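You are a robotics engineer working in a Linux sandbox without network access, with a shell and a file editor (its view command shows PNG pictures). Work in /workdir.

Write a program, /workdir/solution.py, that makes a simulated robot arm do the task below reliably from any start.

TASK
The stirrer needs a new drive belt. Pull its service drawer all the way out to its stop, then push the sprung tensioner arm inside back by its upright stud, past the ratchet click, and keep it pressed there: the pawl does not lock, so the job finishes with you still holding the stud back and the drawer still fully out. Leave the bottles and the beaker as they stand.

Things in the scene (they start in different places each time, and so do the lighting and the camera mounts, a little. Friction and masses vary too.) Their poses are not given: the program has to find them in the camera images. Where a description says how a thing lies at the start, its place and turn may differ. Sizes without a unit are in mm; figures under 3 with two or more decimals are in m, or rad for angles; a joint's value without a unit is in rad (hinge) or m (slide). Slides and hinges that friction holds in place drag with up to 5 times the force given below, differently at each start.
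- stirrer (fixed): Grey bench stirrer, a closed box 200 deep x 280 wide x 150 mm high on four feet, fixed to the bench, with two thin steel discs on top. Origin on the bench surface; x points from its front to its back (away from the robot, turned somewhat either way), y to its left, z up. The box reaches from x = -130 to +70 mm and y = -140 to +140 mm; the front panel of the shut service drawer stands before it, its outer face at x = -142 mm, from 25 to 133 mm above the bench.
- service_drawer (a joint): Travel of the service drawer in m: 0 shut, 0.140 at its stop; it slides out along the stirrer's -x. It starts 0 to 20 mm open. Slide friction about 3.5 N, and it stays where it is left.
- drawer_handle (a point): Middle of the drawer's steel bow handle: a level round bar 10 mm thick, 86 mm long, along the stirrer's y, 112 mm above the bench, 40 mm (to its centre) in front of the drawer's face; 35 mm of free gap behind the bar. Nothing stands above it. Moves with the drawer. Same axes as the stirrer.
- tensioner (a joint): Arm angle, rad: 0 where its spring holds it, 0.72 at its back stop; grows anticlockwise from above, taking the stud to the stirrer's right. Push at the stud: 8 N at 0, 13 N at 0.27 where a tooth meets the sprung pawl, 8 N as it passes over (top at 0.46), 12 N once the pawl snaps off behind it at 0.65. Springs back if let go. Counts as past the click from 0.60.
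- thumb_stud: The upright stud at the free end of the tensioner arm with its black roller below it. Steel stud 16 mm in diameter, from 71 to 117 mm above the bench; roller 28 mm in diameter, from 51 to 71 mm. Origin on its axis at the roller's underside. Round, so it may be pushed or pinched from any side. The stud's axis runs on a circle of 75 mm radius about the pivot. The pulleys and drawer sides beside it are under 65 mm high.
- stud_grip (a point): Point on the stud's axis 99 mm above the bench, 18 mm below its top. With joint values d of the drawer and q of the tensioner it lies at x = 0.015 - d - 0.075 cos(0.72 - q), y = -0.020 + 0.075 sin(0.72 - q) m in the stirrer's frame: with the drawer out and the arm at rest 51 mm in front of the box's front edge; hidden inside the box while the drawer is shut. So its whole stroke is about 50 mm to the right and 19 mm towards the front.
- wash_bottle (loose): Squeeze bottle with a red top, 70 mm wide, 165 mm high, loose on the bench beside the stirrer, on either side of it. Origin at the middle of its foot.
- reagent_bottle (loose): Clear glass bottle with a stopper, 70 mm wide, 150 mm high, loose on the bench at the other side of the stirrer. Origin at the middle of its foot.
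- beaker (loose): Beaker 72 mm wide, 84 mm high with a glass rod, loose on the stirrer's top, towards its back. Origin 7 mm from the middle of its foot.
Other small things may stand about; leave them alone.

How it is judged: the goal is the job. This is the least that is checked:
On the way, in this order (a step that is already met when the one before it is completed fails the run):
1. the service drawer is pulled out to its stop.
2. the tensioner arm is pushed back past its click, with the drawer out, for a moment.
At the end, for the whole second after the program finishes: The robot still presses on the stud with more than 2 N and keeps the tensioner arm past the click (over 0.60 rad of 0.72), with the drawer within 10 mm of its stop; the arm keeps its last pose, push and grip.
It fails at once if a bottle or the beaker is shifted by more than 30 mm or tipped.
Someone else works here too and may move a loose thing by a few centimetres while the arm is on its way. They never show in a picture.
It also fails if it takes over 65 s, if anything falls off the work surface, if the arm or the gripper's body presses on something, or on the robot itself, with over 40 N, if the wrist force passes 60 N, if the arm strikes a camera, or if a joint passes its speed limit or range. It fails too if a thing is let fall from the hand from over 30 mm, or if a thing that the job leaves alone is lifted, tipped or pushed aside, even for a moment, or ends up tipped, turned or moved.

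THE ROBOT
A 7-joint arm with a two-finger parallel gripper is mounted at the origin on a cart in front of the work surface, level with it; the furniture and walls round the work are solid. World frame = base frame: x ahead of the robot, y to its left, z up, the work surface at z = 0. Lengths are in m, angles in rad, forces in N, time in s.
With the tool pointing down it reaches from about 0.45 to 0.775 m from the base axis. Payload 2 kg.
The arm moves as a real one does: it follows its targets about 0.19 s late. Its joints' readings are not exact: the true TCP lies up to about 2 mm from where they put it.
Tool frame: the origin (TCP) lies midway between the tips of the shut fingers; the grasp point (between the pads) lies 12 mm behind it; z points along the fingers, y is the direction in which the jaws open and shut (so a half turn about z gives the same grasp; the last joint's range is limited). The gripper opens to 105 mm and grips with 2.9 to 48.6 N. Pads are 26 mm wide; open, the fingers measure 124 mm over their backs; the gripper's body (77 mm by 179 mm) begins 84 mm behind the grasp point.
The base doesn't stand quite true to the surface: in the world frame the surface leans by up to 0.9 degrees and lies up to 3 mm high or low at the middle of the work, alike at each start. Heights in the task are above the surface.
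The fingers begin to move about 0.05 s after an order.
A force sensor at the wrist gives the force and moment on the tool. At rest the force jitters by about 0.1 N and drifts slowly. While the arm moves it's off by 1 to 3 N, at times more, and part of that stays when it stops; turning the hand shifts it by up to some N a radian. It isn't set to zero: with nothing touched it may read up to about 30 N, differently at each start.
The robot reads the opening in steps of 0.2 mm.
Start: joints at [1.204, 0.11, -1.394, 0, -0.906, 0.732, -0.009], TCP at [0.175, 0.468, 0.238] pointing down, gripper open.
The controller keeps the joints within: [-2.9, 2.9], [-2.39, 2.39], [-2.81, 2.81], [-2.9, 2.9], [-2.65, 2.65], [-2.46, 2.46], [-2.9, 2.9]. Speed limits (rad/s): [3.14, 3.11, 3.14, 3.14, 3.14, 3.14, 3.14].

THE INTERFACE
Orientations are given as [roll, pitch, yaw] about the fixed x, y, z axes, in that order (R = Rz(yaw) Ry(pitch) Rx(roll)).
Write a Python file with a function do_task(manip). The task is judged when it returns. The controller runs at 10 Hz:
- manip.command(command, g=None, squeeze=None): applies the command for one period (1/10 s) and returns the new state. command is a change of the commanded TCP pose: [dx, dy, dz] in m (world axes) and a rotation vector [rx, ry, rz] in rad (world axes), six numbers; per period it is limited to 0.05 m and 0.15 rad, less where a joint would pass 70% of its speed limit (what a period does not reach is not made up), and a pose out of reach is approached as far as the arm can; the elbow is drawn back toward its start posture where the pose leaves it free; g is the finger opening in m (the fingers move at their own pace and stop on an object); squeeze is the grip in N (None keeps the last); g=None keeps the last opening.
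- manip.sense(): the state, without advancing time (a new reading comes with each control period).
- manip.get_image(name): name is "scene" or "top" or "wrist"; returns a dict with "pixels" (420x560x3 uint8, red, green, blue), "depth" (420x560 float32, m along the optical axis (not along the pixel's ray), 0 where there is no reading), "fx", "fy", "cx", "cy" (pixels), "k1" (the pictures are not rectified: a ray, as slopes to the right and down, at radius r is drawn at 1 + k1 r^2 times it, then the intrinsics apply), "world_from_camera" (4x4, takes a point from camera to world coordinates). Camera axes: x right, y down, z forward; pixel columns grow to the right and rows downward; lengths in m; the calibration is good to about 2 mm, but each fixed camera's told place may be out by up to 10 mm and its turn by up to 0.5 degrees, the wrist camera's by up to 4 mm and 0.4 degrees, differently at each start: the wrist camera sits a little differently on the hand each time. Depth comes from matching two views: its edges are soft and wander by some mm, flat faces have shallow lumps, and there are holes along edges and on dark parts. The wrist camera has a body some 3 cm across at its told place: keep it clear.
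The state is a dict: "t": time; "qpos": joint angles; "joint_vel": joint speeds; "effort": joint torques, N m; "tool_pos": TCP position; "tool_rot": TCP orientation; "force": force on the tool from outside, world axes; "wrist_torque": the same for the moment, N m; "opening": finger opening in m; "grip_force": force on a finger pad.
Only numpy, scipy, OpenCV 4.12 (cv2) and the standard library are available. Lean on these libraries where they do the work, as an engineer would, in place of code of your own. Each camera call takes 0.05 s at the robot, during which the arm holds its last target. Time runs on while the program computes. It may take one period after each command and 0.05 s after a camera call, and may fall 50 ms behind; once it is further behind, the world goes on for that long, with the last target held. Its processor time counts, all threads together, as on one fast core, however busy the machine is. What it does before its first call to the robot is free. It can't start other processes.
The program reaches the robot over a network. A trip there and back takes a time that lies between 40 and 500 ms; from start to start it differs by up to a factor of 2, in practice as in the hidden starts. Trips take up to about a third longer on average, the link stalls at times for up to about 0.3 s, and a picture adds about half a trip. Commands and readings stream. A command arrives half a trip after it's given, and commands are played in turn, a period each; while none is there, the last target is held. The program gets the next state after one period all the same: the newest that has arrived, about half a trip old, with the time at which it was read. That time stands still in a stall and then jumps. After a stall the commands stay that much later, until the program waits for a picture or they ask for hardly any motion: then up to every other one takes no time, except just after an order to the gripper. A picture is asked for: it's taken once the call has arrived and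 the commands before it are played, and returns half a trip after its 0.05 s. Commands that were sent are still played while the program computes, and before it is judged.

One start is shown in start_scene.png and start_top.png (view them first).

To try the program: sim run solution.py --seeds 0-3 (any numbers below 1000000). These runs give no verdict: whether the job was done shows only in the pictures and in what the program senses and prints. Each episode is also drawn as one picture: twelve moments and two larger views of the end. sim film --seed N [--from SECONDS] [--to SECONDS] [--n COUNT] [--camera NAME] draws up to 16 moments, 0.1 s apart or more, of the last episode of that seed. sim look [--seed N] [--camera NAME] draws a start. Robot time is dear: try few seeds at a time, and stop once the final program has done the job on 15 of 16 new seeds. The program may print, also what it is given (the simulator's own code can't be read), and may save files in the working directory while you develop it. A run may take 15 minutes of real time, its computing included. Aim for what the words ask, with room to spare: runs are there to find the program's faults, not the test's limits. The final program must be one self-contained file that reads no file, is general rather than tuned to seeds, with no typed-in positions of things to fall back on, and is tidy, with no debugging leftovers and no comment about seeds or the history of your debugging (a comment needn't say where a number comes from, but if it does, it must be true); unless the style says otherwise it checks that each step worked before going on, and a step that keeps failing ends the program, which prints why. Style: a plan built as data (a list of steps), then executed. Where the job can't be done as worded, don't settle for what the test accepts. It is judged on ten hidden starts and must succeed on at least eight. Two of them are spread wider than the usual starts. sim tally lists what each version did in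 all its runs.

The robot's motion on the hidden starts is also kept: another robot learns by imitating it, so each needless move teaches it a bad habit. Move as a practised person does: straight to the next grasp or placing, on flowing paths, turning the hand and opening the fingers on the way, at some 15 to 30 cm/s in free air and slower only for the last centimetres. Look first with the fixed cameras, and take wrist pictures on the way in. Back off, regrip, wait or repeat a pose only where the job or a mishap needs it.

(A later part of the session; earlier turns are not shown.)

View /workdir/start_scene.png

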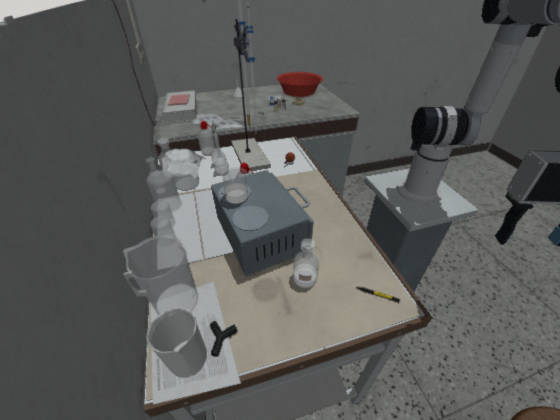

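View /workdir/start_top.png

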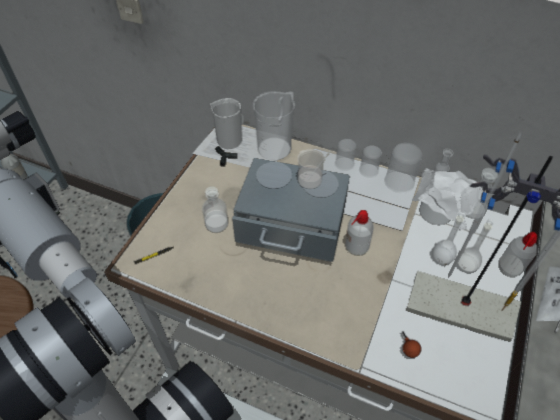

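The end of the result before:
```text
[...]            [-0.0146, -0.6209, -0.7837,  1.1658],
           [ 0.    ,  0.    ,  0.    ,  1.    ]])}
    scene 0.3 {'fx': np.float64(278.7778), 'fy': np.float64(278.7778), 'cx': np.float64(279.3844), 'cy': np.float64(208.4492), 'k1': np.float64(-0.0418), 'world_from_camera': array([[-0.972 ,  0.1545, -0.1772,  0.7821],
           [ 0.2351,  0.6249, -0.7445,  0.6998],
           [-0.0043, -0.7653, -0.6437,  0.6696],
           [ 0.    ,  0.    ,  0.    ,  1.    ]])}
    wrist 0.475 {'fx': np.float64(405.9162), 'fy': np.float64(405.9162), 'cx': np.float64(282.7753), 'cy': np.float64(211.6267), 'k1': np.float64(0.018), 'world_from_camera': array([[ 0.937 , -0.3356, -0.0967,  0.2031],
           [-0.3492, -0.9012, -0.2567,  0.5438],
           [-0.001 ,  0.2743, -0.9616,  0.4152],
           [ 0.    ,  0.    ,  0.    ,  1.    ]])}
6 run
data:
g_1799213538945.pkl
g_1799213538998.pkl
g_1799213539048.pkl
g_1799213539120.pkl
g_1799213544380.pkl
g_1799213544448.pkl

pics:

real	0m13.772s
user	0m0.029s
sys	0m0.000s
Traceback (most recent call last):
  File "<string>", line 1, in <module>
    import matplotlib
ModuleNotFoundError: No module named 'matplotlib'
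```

```bash
cd /workdir; cat > viz.py <<'E'
import numpy as np, cv2, pickle, glob
def cloud(im):
    h,w=im['depth'].shape
    u,v=np.meshgrid(np.arange(w),np.arange(h))
    xd=(u-im['cx'])/im['fx']; yd=(v-im['cy'])/im['fy']
    x,y=xd.copy(),yd.copy()
    for _ in range(6):
        f=1+im['k1']*(x*x+y*y); x,y=xd/f,yd/f
    d=im['depth']; P=np.stack([x*d,y*d,d],-1); T=im['world_from_camera']
    return P@T[:3,:3].T+T[:3,3], d>0
def ortho(P,x0=.25,x1=1.05,y0=-.4,y1=.4,res=.002,z0=-.02,z1=.25):
    W=int((y1-y0)/res);H=int((x1-x0)/res)
    r=((x1-P[:,0])/res).astype(int);c=((y1-P[:,1])/res).astype(int)
    k=(r>=0)&(r<H)&(c>=0)&(c<W)&(P[:,2]<.5)
    Z=np.full((H,W),-1.);np.maximum.at(Z,(r[k],c[k]),P[k,2])
    img=cv2.applyColorMap((np.clip((Z-z0)/(z1-z0),0,1)*255).astype(np.uint8),cv2.COLORMAP_TURBO);img[Z==-1]=0
    return img
if __name__=='__main__':
    rows=[];rg=[]
    for f in sorted(glob.glob('data/g_*.pkl')):
        d=pickle.load(open(f,'rb'))
        r=[]
        for n in('top','scene'):
            P,ok=cloud(d[n]); r.append(ortho(P[ok]))
        rows.append(np.vstack(r)); rg.append(d['top']['pixels'][:,:,::-1])
    cv2.imwrite('pics/o.png',np.vstack([np.hstack(rows[:3]),np.hstack(rows[3:6])]))
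    cv2.imwrite('pics/r.png',np.vstack([np.hstack(rg[:3]),np.hstack(rg[3:6])]))
    cv2.imwrite('pics/w.png',d['wrist']['pixels'][:,:,::-1])
E
python3 viz.py
```

View /workdir/pics/o.png

View /workdir/pics/r.png

View /workdir/pics/w.png

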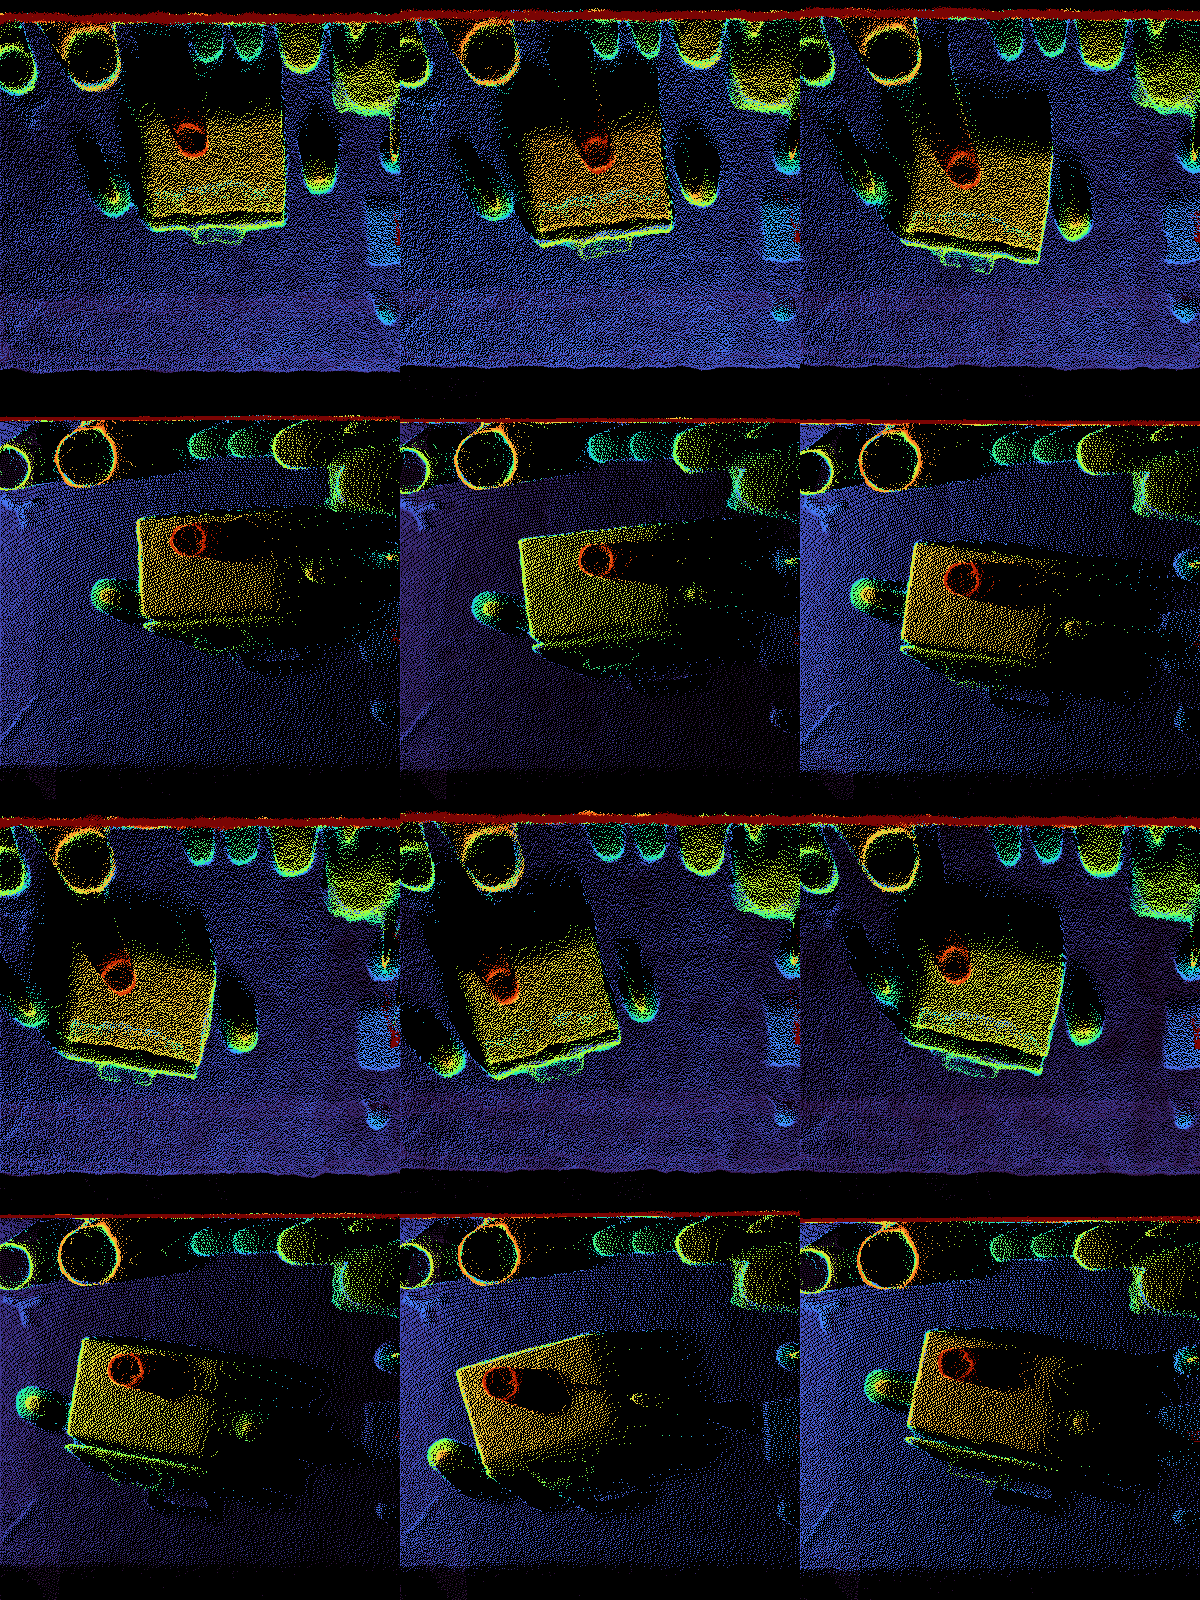

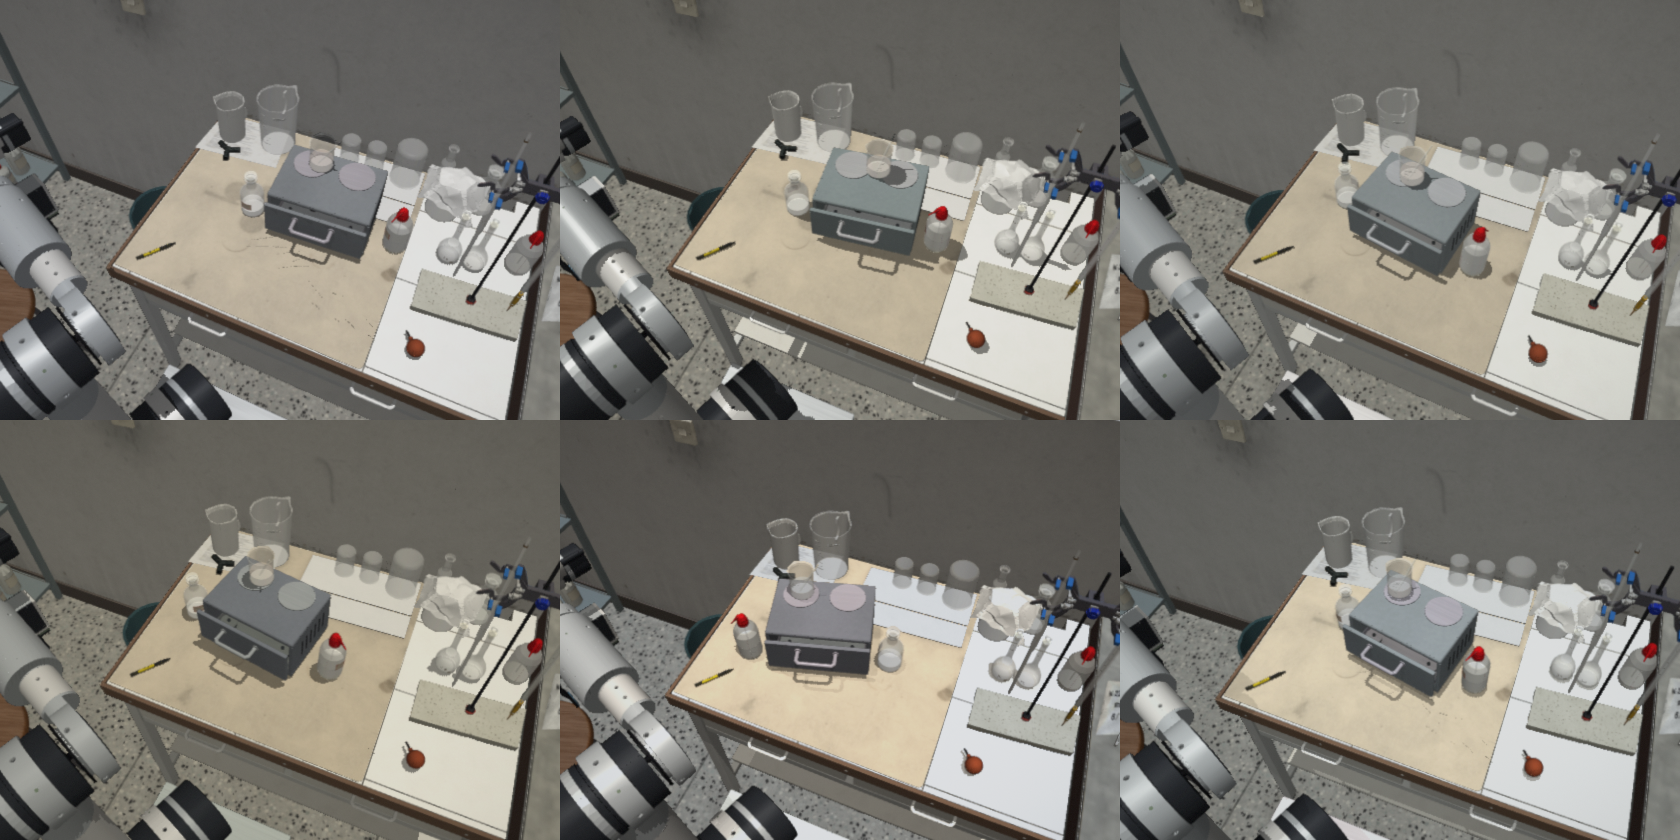

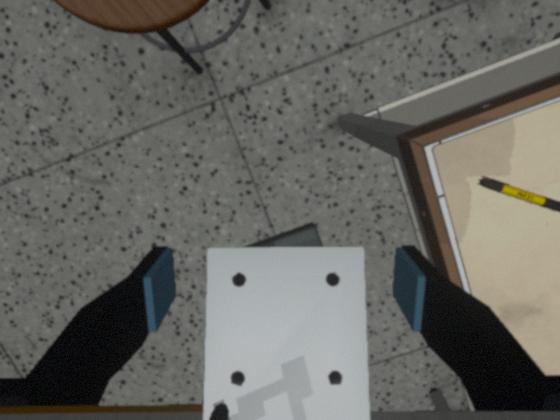

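```bash
cd /workdir; cat > coarse.py <<'E'
import numpy as np, cv2
from scipy import ndimage
from viz import cloud
def coarse(im):
    P,ok=cloud(im); P=P[ok]
    P=P[(np.hypot(P[:,0],P[:,1])>.3)&(np.hypot(P[:,0],P[:,1])<1.0)&(P[:,0]>.3)]
    B=P[np.abs(P[:,2])<.04][::7]; A=np.c_[B[:,:2],np.ones(len(B))]; k=np.ones(len(B),bool)
    for tol in(.02,.01,.005,.004):
        c=np.linalg.lstsq(A[k],B[k,2],rcond=None)[0]; k=np.abs(A@c-B[:,2])<tol
    h=P[:,2]-P[:,:2]@c[:2]-c[2]
    T=P[np.abs(h-.15)<.008][:,:2]; res=.005; o=T.min(0); ij=((T-o)/res).astype(int)
    G=np.zeros(ij.max(0)+1,bool);G[ij[:,0],ij[:,1]]=1
    G=ndimage.binary_opening(ndimage.binary_closing(G),np.ones((5,5)))
    L,n=ndimage.label(G); b=np.argmax(np.bincount(L.ravel())[1:])+1
    T=T[L[ij[:,0],ij[:,1]]==b]
    (cx,cy),(w,hh),a=cv2.minAreaRect(T.astype(np.float32)); a=np.radians(a)
    if w>hh: a+=np.pi/2; w,hh=hh,w
    a=(a+np.pi/2)%np.pi-np.pi/2
    return np.array([cx,cy]),a,w,hh,c
if __name__=='__main__':
    import glob,pickle
    for f in sorted(glob.glob('data/g_*.pkl')):
        d=pickle.load(open(f,'rb'))
        for n in('top','scene'):
            c,a,w,h,pl=coarse(d[n]); u=np.array([np.cos(a),np.sin(a)])
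            print(n,c.round(3),round(np.degrees(a),1),round(w,3),round(h,3),pl.round(4),'out',(c-.292*u).round(3))
E
python3 coarse.py
cat > explore.py <<'E'
import numpy as np, pickle, time, cv2
from scipy import ndimage
from scipy.spatial.transform import Rotation as R
E
sed -n '/^def cloud/,/return P@/p' viz.py >> explore.py; sed -n '/^def coarse/,/return np.array/p' coarse.py >> explore.py
cat >> explore.py <<'E'
def do_task(m):
    s=m.sense(); log=[]; ims=[]
    top=m.get_image('top'); c,a,w,h,pl=coarse(top); u=np.array([np.cos(a),np.sin(a)]); v=np.array([-u[1],u[0]])
    cur=np.r_[s['tool_pos'],s['tool_rot'][2]]
    def go(p,T,g=None,wait=0):
        nonlocal cur
        p=np.array(p); n=int(T*10); p0=cur.copy()
        for i in range(1,n+1+wait):
            t=min(i/n,1); q=p0+(p-p0)*(3*t*t-2*t**3); d=q-cur; cur=q
            st=m.command([*d[:3],0,0,d[3]],g=g); log.append((cur.copy(),st))
    H=c-.152*u; y=a-np.pi/2
    go([*(H-.05*u+.06*v),.24,y],3,g=.04); ims.append(m.get_image('wrist'))
    go(cur,.5); ims.append(m.get_image('wrist'))
    go([*H,.18,y],1,wait=5); ims.append(m.get_image('wrist'))
    go([*(H-.08*u),.18,y],1,wait=5); ims.append(m.get_image('wrist'))
    go([*(H-.08*u),.10,y],1,wait=5)
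    go([*(H-.19*u),.10,y],3,wait=8)
    ims.append(m.get_image('scene'))
    for c_,st in log[::4]: print(round(st['t'],2),c_.round(3),st['tool_pos'].round(4),st['tool_rot'].round(3),st['qpos'].round(2),st['force'].round(1))
    pickle.dump(dict(log=log,ims=ims,top=top),open('/workdir/data/e_%d.pkl'%(time.time()*1000),'wb'))
E
sim run explore.py --seeds 3
```

```text
top [ 0.718 -0.031] 2.2 0.197 0.27 [-0.003  -0.0017  0.0032] out [ 0.427 -0.043]
scene [ 0.72  -0.016] 3.0 0.194 0.274 [ 0.0022 -0.0034  0.0011] out [ 0.428 -0.031]
top [0.697 0.005] 5.9 0.197 0.269 [0.0034 0.0081 0.0072] out [ 0.406 -0.026]
scene [0.688 0.012] 7.1 0.199 0.282 [ 0.0007  0.0085 -0.0126] out [ 0.399 -0.024]
top [0.66  0.041] -6.3 0.195 0.274 [ 0.0034  0.0049 -0.0002] out [0.37  0.073]
scene [0.65  0.047] -7.6 0.198 0.277 [-0.0059  0.007   0.0062] out [0.36  0.086]
top [0.638 0.119] -8.3 0.19 0.277 [ 0.0014  0.0121 -0.0015] out [0.349 0.161]
scene [0.653 0.111] -9.2 0.194 0.284 [ 0.0017  0.0049 -0.0097] out [0.365 0.158]
top [0.644 0.121] 15.8 0.191 0.267 [ 0.0009  0.0044 -0.0046] out [0.363 0.041]
scene [0.647 0.128] 14.4 0.201 0.281 [-0.0035 -0.0013  0.0057] out [0.364 0.055]
top [0.658 0.019] -12.9 0.189 0.271 [-0.0012  0.005  -0.0084] out [0.373 0.084]
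scene [0.664 0.027] -12.2 0.193 0.284 [-0.0053  0.0006  0.011 ] out [0.378 0.089]
seed 3: ran (14.45 s)
  peaks (forces smoothed over 0.04 s; joint_speed as a share of its limit): {'wrist_N': 0.52, 'joint_speed': 0.27}
  printed:
    0.26 [ 0.176  0.467  0.238 -1.927] [0.175  0.4681 0.2379] [ 3.142e+00 -1.000e-03 -1.929e+00] [ 1.2   0.11 -1.39  0.   -0.91  0.73 -0.01] [1.9 0.1 0.2]
    0.66 [ 0.2    0.435  0.238 -1.899] [0.1802 0.4624 0.2397] [-3.142e+00  3.000e-03 -1.918e+00] [ 1.19  0.1  -1.41  0.   -0.91  0.73 -0.03] [1.6 0.6 0.3]
    1.05 [ 0.248  0.371  0.238 -1.843] [0.2111 0.4219 0.2392] [-3.142e+00  1.000e-03 -1.886e+00] [ 1.1   0.03 -1.47  0.   -0.93  0.71 -0.16] [ 1.6  0.7 -1. ]
    1.46 [ 0.311  0.289  0.239 -1.77 ] [0.2645 0.3523 0.2398] [-3.141e+00  1.000e-03 -1.823e+00] [ 0.92 -0.05 -1.54  0.   -0.96  0.69 -0.4 ] [ 2.9 -0.   0.1]
    1.86 [ 0.378  0.2    0.239 -1.691] [0.3289 0.2679 0.2402] [-3.141e+00  1.000e-03 -1.749e+00] [ 0.67 -0.09 -1.58  0.   -0.97  0.68 -0.72] [ 1.9 -1.   0.4]
    2.26 [ 0.441  0.117  0.24  -1.617] [0.3918 0.1785 0.2393] [ 3.141 -0.    -1.672] [ 0.42 -0.07 -1.57  0.   -0.97  0.68 -1.05] [ 3.1  0.2 -0.3]
    2.66 [ 0.489  0.054  0.24  -1.561] [0.4506 0.1004 0.2399] [ 3.141 -0.    -1.603] [ 0.21  0.01 -1.49  0.   -0.94  0.7  -1.33] [ 2.8  0.1 -1.2]
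    3.06 [ 0.513  0.022  0.24  -1.533] [0.4928 0.044  0.2402] [ 3.14  -0.    -1.554] [ 0.08  0.1  -1.4   0.   -0.91  0.73 -1.51] [ 1.4 -0.7 -0.1]
    3.67 [ 0.514  0.021  0.24  -1.532] [0.5139 0.0213 0.2407] [ 3.142  0.    -1.531] [ 0.03  0.15 -1.35  0.   -0.9   0.75 -1.58] [ 1.6 -0.  -0.1]
    4.29 [ 0.52   0.015  0.234 -1.532] [0.5145 0.0208 0.2405] [-3.142  0.    -1.531] [ 0.03  0.15 -1.35  0.   -0.89  0.75 -1.58] [1.8 0.2 0.2]
    4.69 [ 0.548 -0.017  0.201 -1.532] [0.5269 0.0065 0.2257] [ 3.14   0.    -1.531] [ 0.    0.19 -1.34  0.   -0.87  0.74 -1.61] [2.  0.2 0.6]
    5.08 [ 0.567 -0.037  0.18  -1.532] [ 0.5547 -0.024   0.1939] [ 3.14   0.    -1.532] [-0.05  0.27 -1.32  0.   -0.83  0.72 -1.66] [ 2.2 -0.6  0. ]
    5.48 [ 0.567 -0.037  0.18  -1.532] [ 0.5661 -0.0364  0.1814] [-3.141  0.    -1.532] [-0.07  0.31 -1.3   0.   -0.82  0.71 -1.68] [ 1.8 -0.1  0.1]
    6.11 [ 0.549 -0.038  0.18  -1.532] [ 0.5673 -0.0373  0.1807] [-3.14  -0.    -1.531] [-0.07  0.31 -1.3   0.   -0.82  0.71 -1.68] [1.9 0.2 0.3]
    6.51 [ 0.504 -0.04   0.18  -1.532] [ 0.5375 -0.0384  0.181 ] [-3.14  -0.    -1.532] [-0.08  0.23 -1.39  0.   -0.84  0.68 -1.69] [ 1.6 -0.3  0.3]
    6.9 [ 0.487 -0.041  0.18  -1.532] [ 0.4972 -0.0399  0.1813] [-3.14  -0.    -1.532] [-0.09  0.13 -1.51  0.   -0.87  0.64 -1.7 ] [ 1.7  0.1 -0.4]
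    7.31 [ 0.487 -0.041  0.18  -1.532] [ 0.4873 -0.0402  0.1804] [ 3.142  0.    -1.532] [-0.09  0.1  -1.53  0.   -0.88  0.63 -1.7 ] [ 1.8 -0.2 -0.2]
    7.97 [ 0.487 -0.041  0.152 -1.532] [ 0.4857 -0.0402  0.1768] [ 3.141  0.    -1.532] [-0.09  0.1  -1.54  0.   -0.88  0.62 -1.7 ] [1.7 0.2 0.1]
    8.38 [ 0.487 -0.041  0.108 -1.532] [ 0.4865 -0.0402  0.1393] [ 3.141  0.    -1.532] [-0.09  0.13 -1.6   0.   -0.84  0.57 -1.7 ] [ 1.8 -0.5  0.5]
    8.77 [ 0.487 -0.041  0.1   -1.532] [ 0.4864 -0.0402  0.105 ] [ 3.14   0.    -1.532] [-0.09  0.16 -1.65  0.   -0.81  0.52 -1.7 ] [ 1.5  0.3 -0.3]
    9.18 [ 0.486 -0.041  0.1   -1.532] [ 0.4869 -0.0403  0.1009] [-3.141  0.    -1.532] [-0.09  0.16 -1.65  0.   -0.81  0.51 -1.7 ] [1.8 0.  0.1]
    9.57 [ 0.478 -0.041  0.1   -1.532] [ 0.4846 -0.0401  0.0985] [ 3.138e+00  1.000e-03 -1.531e+00] [-0.09  0.16 -1.66  0.   -0.81  0.51 -1.7 ] [ 2.  -0.1  0.3]
    9.97 [ 0.463 -0.041  0.1   -1.532] [ 0.476  -0.0409  0.1004] [-3.14  -0.    -1.532] [-0.1   0.14 -1.69  0.   -0.81  0.5  -1.7 ] [ 1.9 -0.4 -0.3]
    10.38 [ 0.443 -0.042  0.1   -1.532] [ 0.4581 -0.0414  0.1007] [-3.141  0.    -1.532] [-0.1   0.09 -1.73  0.   -0.83  0.49 -1.71] [ 1.7  0.4 -0.2]
    10.78 [ 0.421 -0.043  0.1   -1.532] [ 0.4372 -0.0422  0.1007] [-3.141  0.    -1.532] [-0.11  0.04 -1.79  0.   -0.84  0.47 -1.72] [ 1.6  0.2 -0.6]
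    11.18 [ 0.4   -0.044  0.1   -1.532] [ 0.4156 -0.0431  0.1007] [-3.142  0.    -1.532] [-0.11 -0.02 -1.84  0.   -0.86  0.46 -1.72] [ 1.9  0.3 -0.3]
    11.57 [ 0.385 -0.045  0.1   -1.532] [ 0.3967 -0.0438  0.1007] [-3.142  0.    -1.532] [-0.12 -0.07 -1.89  0.   -0.87  0.45 -1.73] [1.4 0.4 0.1]
    11.97 [ 0.377 -0.045  0.1   -1.532] [ 0.3826 -0.0444  0.1006] [-3.142  0.    -1.532] [-0.13 -0.11 -1.92  0.   -0.88  0.44 -1.74] [ 1.8  0.1 -0.3]
    12.38 [ 0.377 -0.045  0.1   -1.532] [ 0.3772 -0.0446  0.1006] [-3.142  0.    -1.532] [-0.13 -0.12 -1.94  0.   -0.89  0.44 -1.74] [ 1.7 -0.   0.1]
    12.78 [ 0.377 -0.045  0.1   -1.532] [ 0.3768 -0.0446  0.1006] [-3.142  0.    -1.532] [-0.13 -0.12 -1.94  0.   -0.89  0.44 -1.74] [ 1.9 -0.  -0.1]
seed 3 drawn, picture: /workdir/pics/film_7_3.png
1 run
```

```bash
cd /workdir; cat > v2.py <<'E'
from viz import *
import sys
d=pickle.load(open(sorted(glob.glob('data/e_*.pkl'))[-1],'rb'))
a=[];b=[]
for im in d['ims'][:4]:
    P,ok=cloud(im); a.append(im['pixels'][:,:,::-1])
    c=cv2.applyColorMap((np.clip((P[...,2]+.01)/.2,0,1)*255).astype(np.uint8),cv2.COLORMAP_TURBO);c[~ok]=0;b.append(c)
    print(im['world_from_camera'][:3,3], im['depth'][ok].min())
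cv2.imwrite('pics/w.png',np.vstack([np.hstack([a[0],a[2],a[3]]),np.hstack([b[0],b[2],b[3]])]))
E
python3 v2.py
```

View /workdir/pics/w.png

View /workdir/pics/film_7_3.png

```text
[0.50476254 0.10795419 0.4180888 ] 0.060097605
[0.51097253 0.10141086 0.4180308 ] 0.059659265
[0.56324275 0.0435737  0.35839618] 0.059828784
[0.48364338 0.04019118 0.35787357] 0.060118794
```

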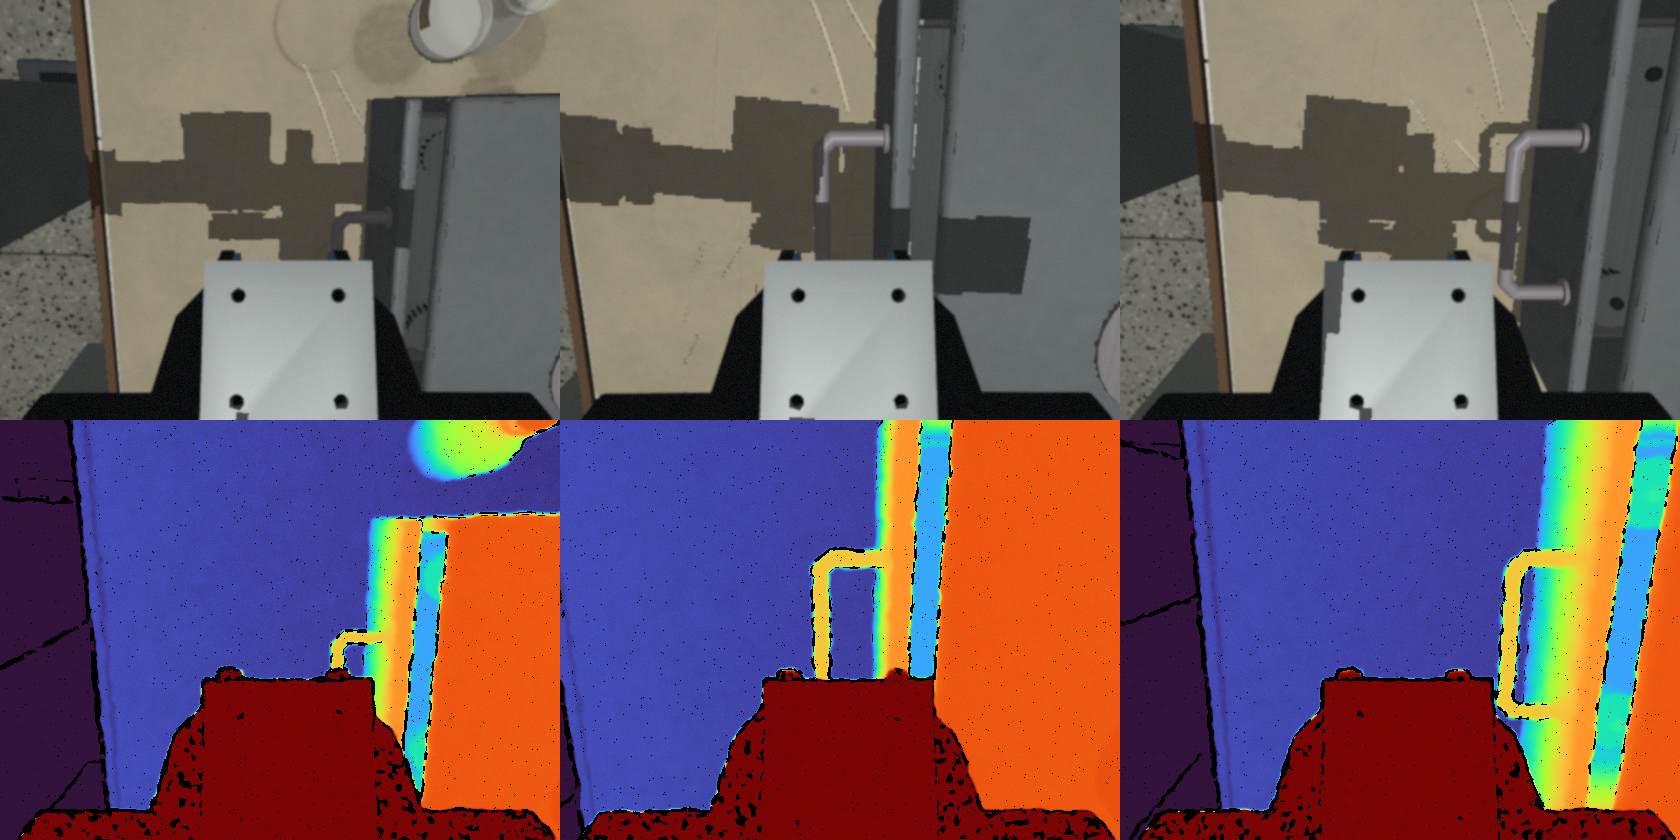

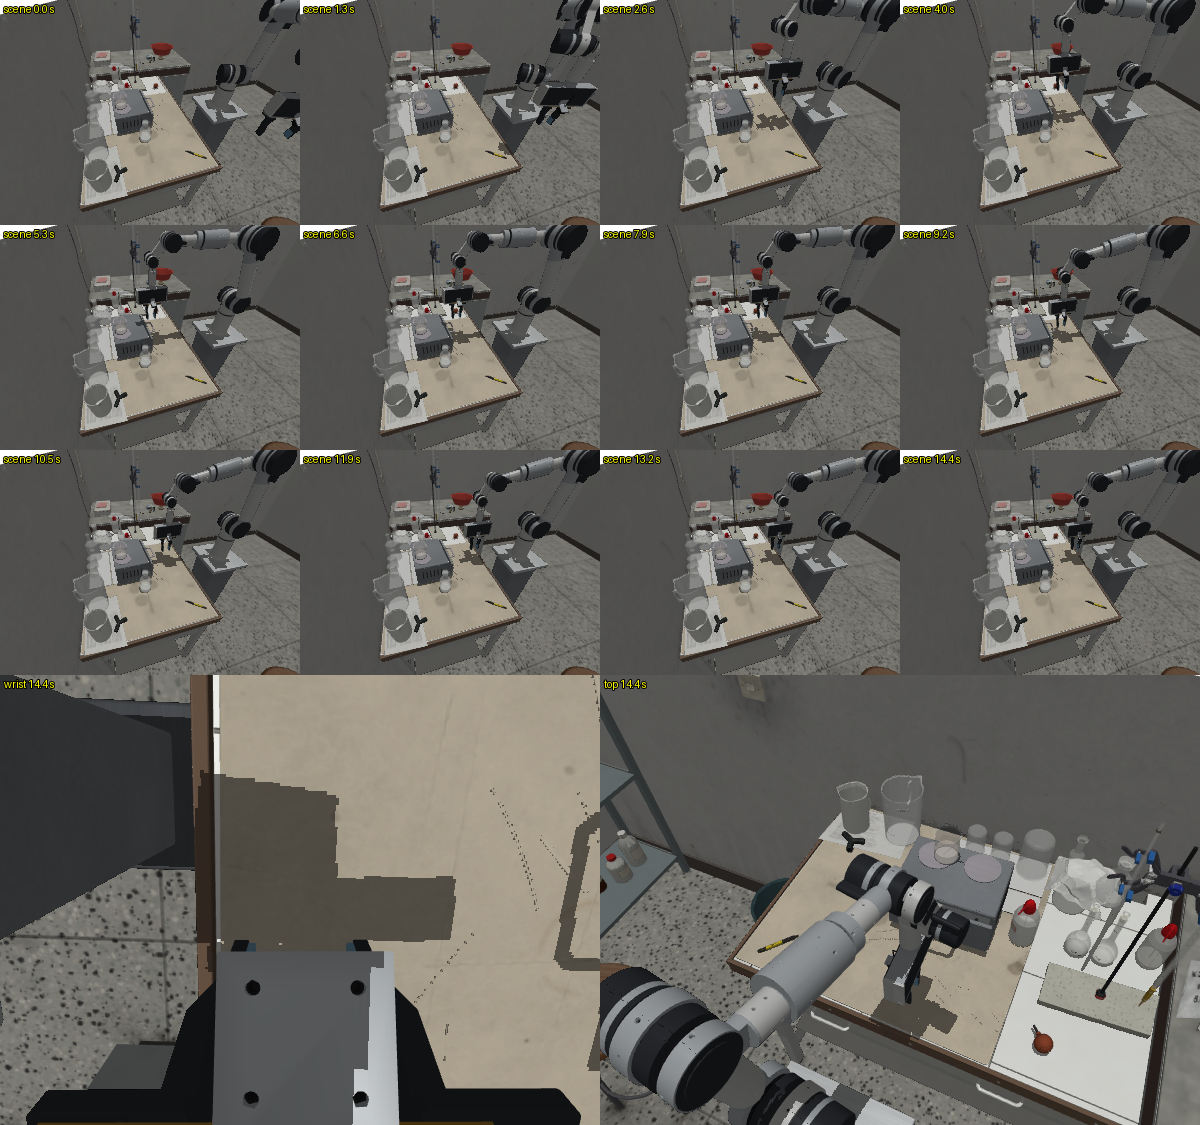

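```bash
cd /workdir; cat > v3.py <<'E'
from viz import *
from scipy.spatial.transform import Rotation as R
from scipy.optimize import least_squares
d=pickle.load(open(sorted(glob.glob('data/e_*.pkl'))[-1],'rb'))
im=d['ims'][2]; st=[s for c,s in d['log'] if 5.6<s['t']<5.8][-1]
P,ok=cloud(im); Rt=R.from_euler('xyz',st['tool_rot']).as_matrix()
Q=(P[ok]-st['tool_pos'])@Rt; Q=Q[Q[:,2]<.01]
print('cam',(im['world_from_camera'][:3,3]-st['tool_pos'])@Rt, st['opening'])
for z in np.arange(0,-.13,-.006):
    q=Q[np.abs(Q[:,2]-z)<.003]
    if len(q)>5: print(round(z,3),len(q),np.percentile(q[:,1],[1,99]).round(4),np.percentile(q[:,0],[1,50,99]).round(4))
q=np.array([s['qpos'] for c,s in d['log']]);p=np.array([s['tool_pos'] for c,s in d['log']])
a2=q[:,1];a3=a2-q[:,2];a5=a3-q[:,4]
r=p[:,0]*np.cos(q[:,0])+p[:,1]*np.sin(q[:,0])
A=np.vstack([np.c_[np.sin(a2),np.sin(a3),np.sin(a5),np.ones(len(q)),0*a2],np.c_[np.cos(a2),np.cos(a3),np.cos(a5),0*a2,np.ones(len(q))]])
x,res,*_=np.linalg.lstsq(A,np.r_[r,p[:,2]],rcond=None);print(x,np.sqrt(res/len(A)))
# ortho views
outs=[]
for im in d['ims'][:4]:
    P,ok=cloud(im);P=P[ok];P=P[P[:,2]<.17]
    outs.append(ortho(P,.5,.7,-.2,.2,.0007,0,.17))
cv2.imwrite('pics/o.png',np.vstack(outs))
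E
python3 v3.py
```

View /workdir/pics/o.png

```text
Traceback (most recent call last):
  File "/workdir/v3.py", line 5, in <module>
    im=d['ims'][2]; st=[s for c,s in d['log'] if 5.6<s['t']<5.8][-1]
                       ~~~~~~~~~~~~~~~~~~~~~~~~~~~~~~~~~~~~~~~~~^^^^
IndexError: list index out of range
```

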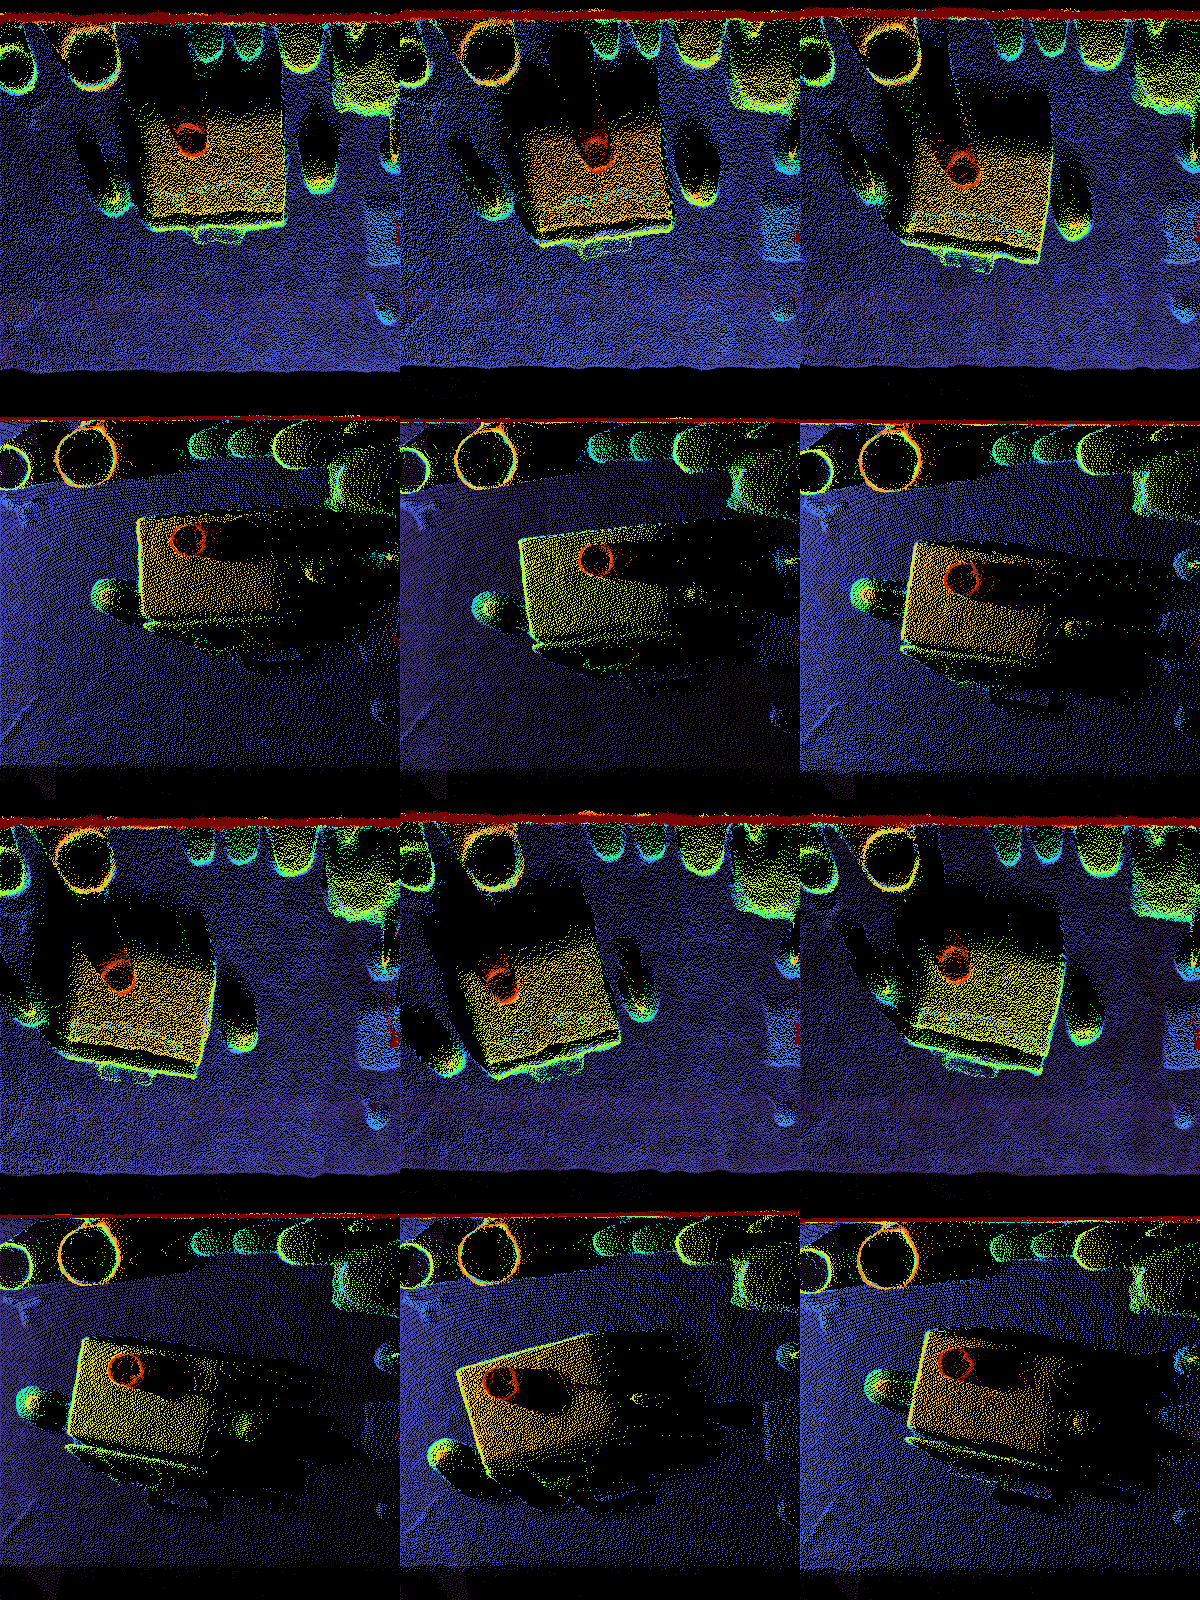

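```bash
cd /workdir; sed -i 's/5.6<s\[.t.\]<5.8/s["t"]<5.8/' v3.py; python3 v3.py
```

View /workdir/pics/o.png

```text
cam [-8.03655295e-02  3.74856849e-05 -1.77189072e-01] 0.03993
0.0 76 [-0.1301  0.11  ] [-0.0118  0.0053  0.0682]
-0.006 117 [-0.1328  0.1131] [-0.0128 -0.0118  0.0713]
-0.012 76 [-0.1304  0.0343] [-0.0139 -0.0126  0.0682]
-0.018 30 [-0.0434  0.0522] [-0.0161 -0.0141  0.0275]
-0.024 25 [-0.0399  0.0959] [-0.0181 -0.0087  0.047 ]
-0.03 41 [-0.1065  0.074 ] [-0.0205  0.0109  0.0423]
-0.036 25 [-0.0957  0.0466] [-0.023  -0.0004  0.0368]
-0.042 36 [-0.0595  0.0815] [-0.0247 -0.0057  0.0324]
-0.048 68 [-0.0487  0.0911] [-0.0274 -0.0091  0.0274]
-0.054 184 [-0.0507  0.0451] [-0.0302 -0.0125  0.0214]
-0.06 389 [-0.0625  0.0542] [-0.0283 -0.013   0.0175]
-0.066 483 [-0.0624  0.0683] [-0.0205 -0.0128  0.0123]
-0.072 719 [-0.0566  0.0689] [-0.0312 -0.0126  0.0081]
-0.078 893 [-0.0629  0.0374] [-0.0387 -0.0124  0.0039]
-0.084 1020 [-0.0522  0.0546] [-0.0416 -0.0125  0.0044]
-0.09 1220 [-0.055  0.042] [-0.043  -0.0126 -0.0001]
-0.096 954 [-0.0591  0.0563] [-0.0462 -0.0129 -0.0038]
-0.102 1987 [-0.0539  0.0525] [-0.0487 -0.0182 -0.0105]
-0.108 4931 [-0.0527  0.0509] [-0.0515 -0.0183 -0.0159]
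-0.114 1976 [-0.0167  0.0148] [-0.0545 -0.0531 -0.0269]
-0.12 15779 [-0.014   0.0123] [-0.0542 -0.0463 -0.034 ]
-0.126 8920 [-0.0138  0.012 ] [-0.042  -0.0365 -0.0326]
[ 3.55069690e-01  3.86011755e-01  1.13720029e-01 -2.47239160e-06
 -5.55957086e-02] [0.00029875]
```

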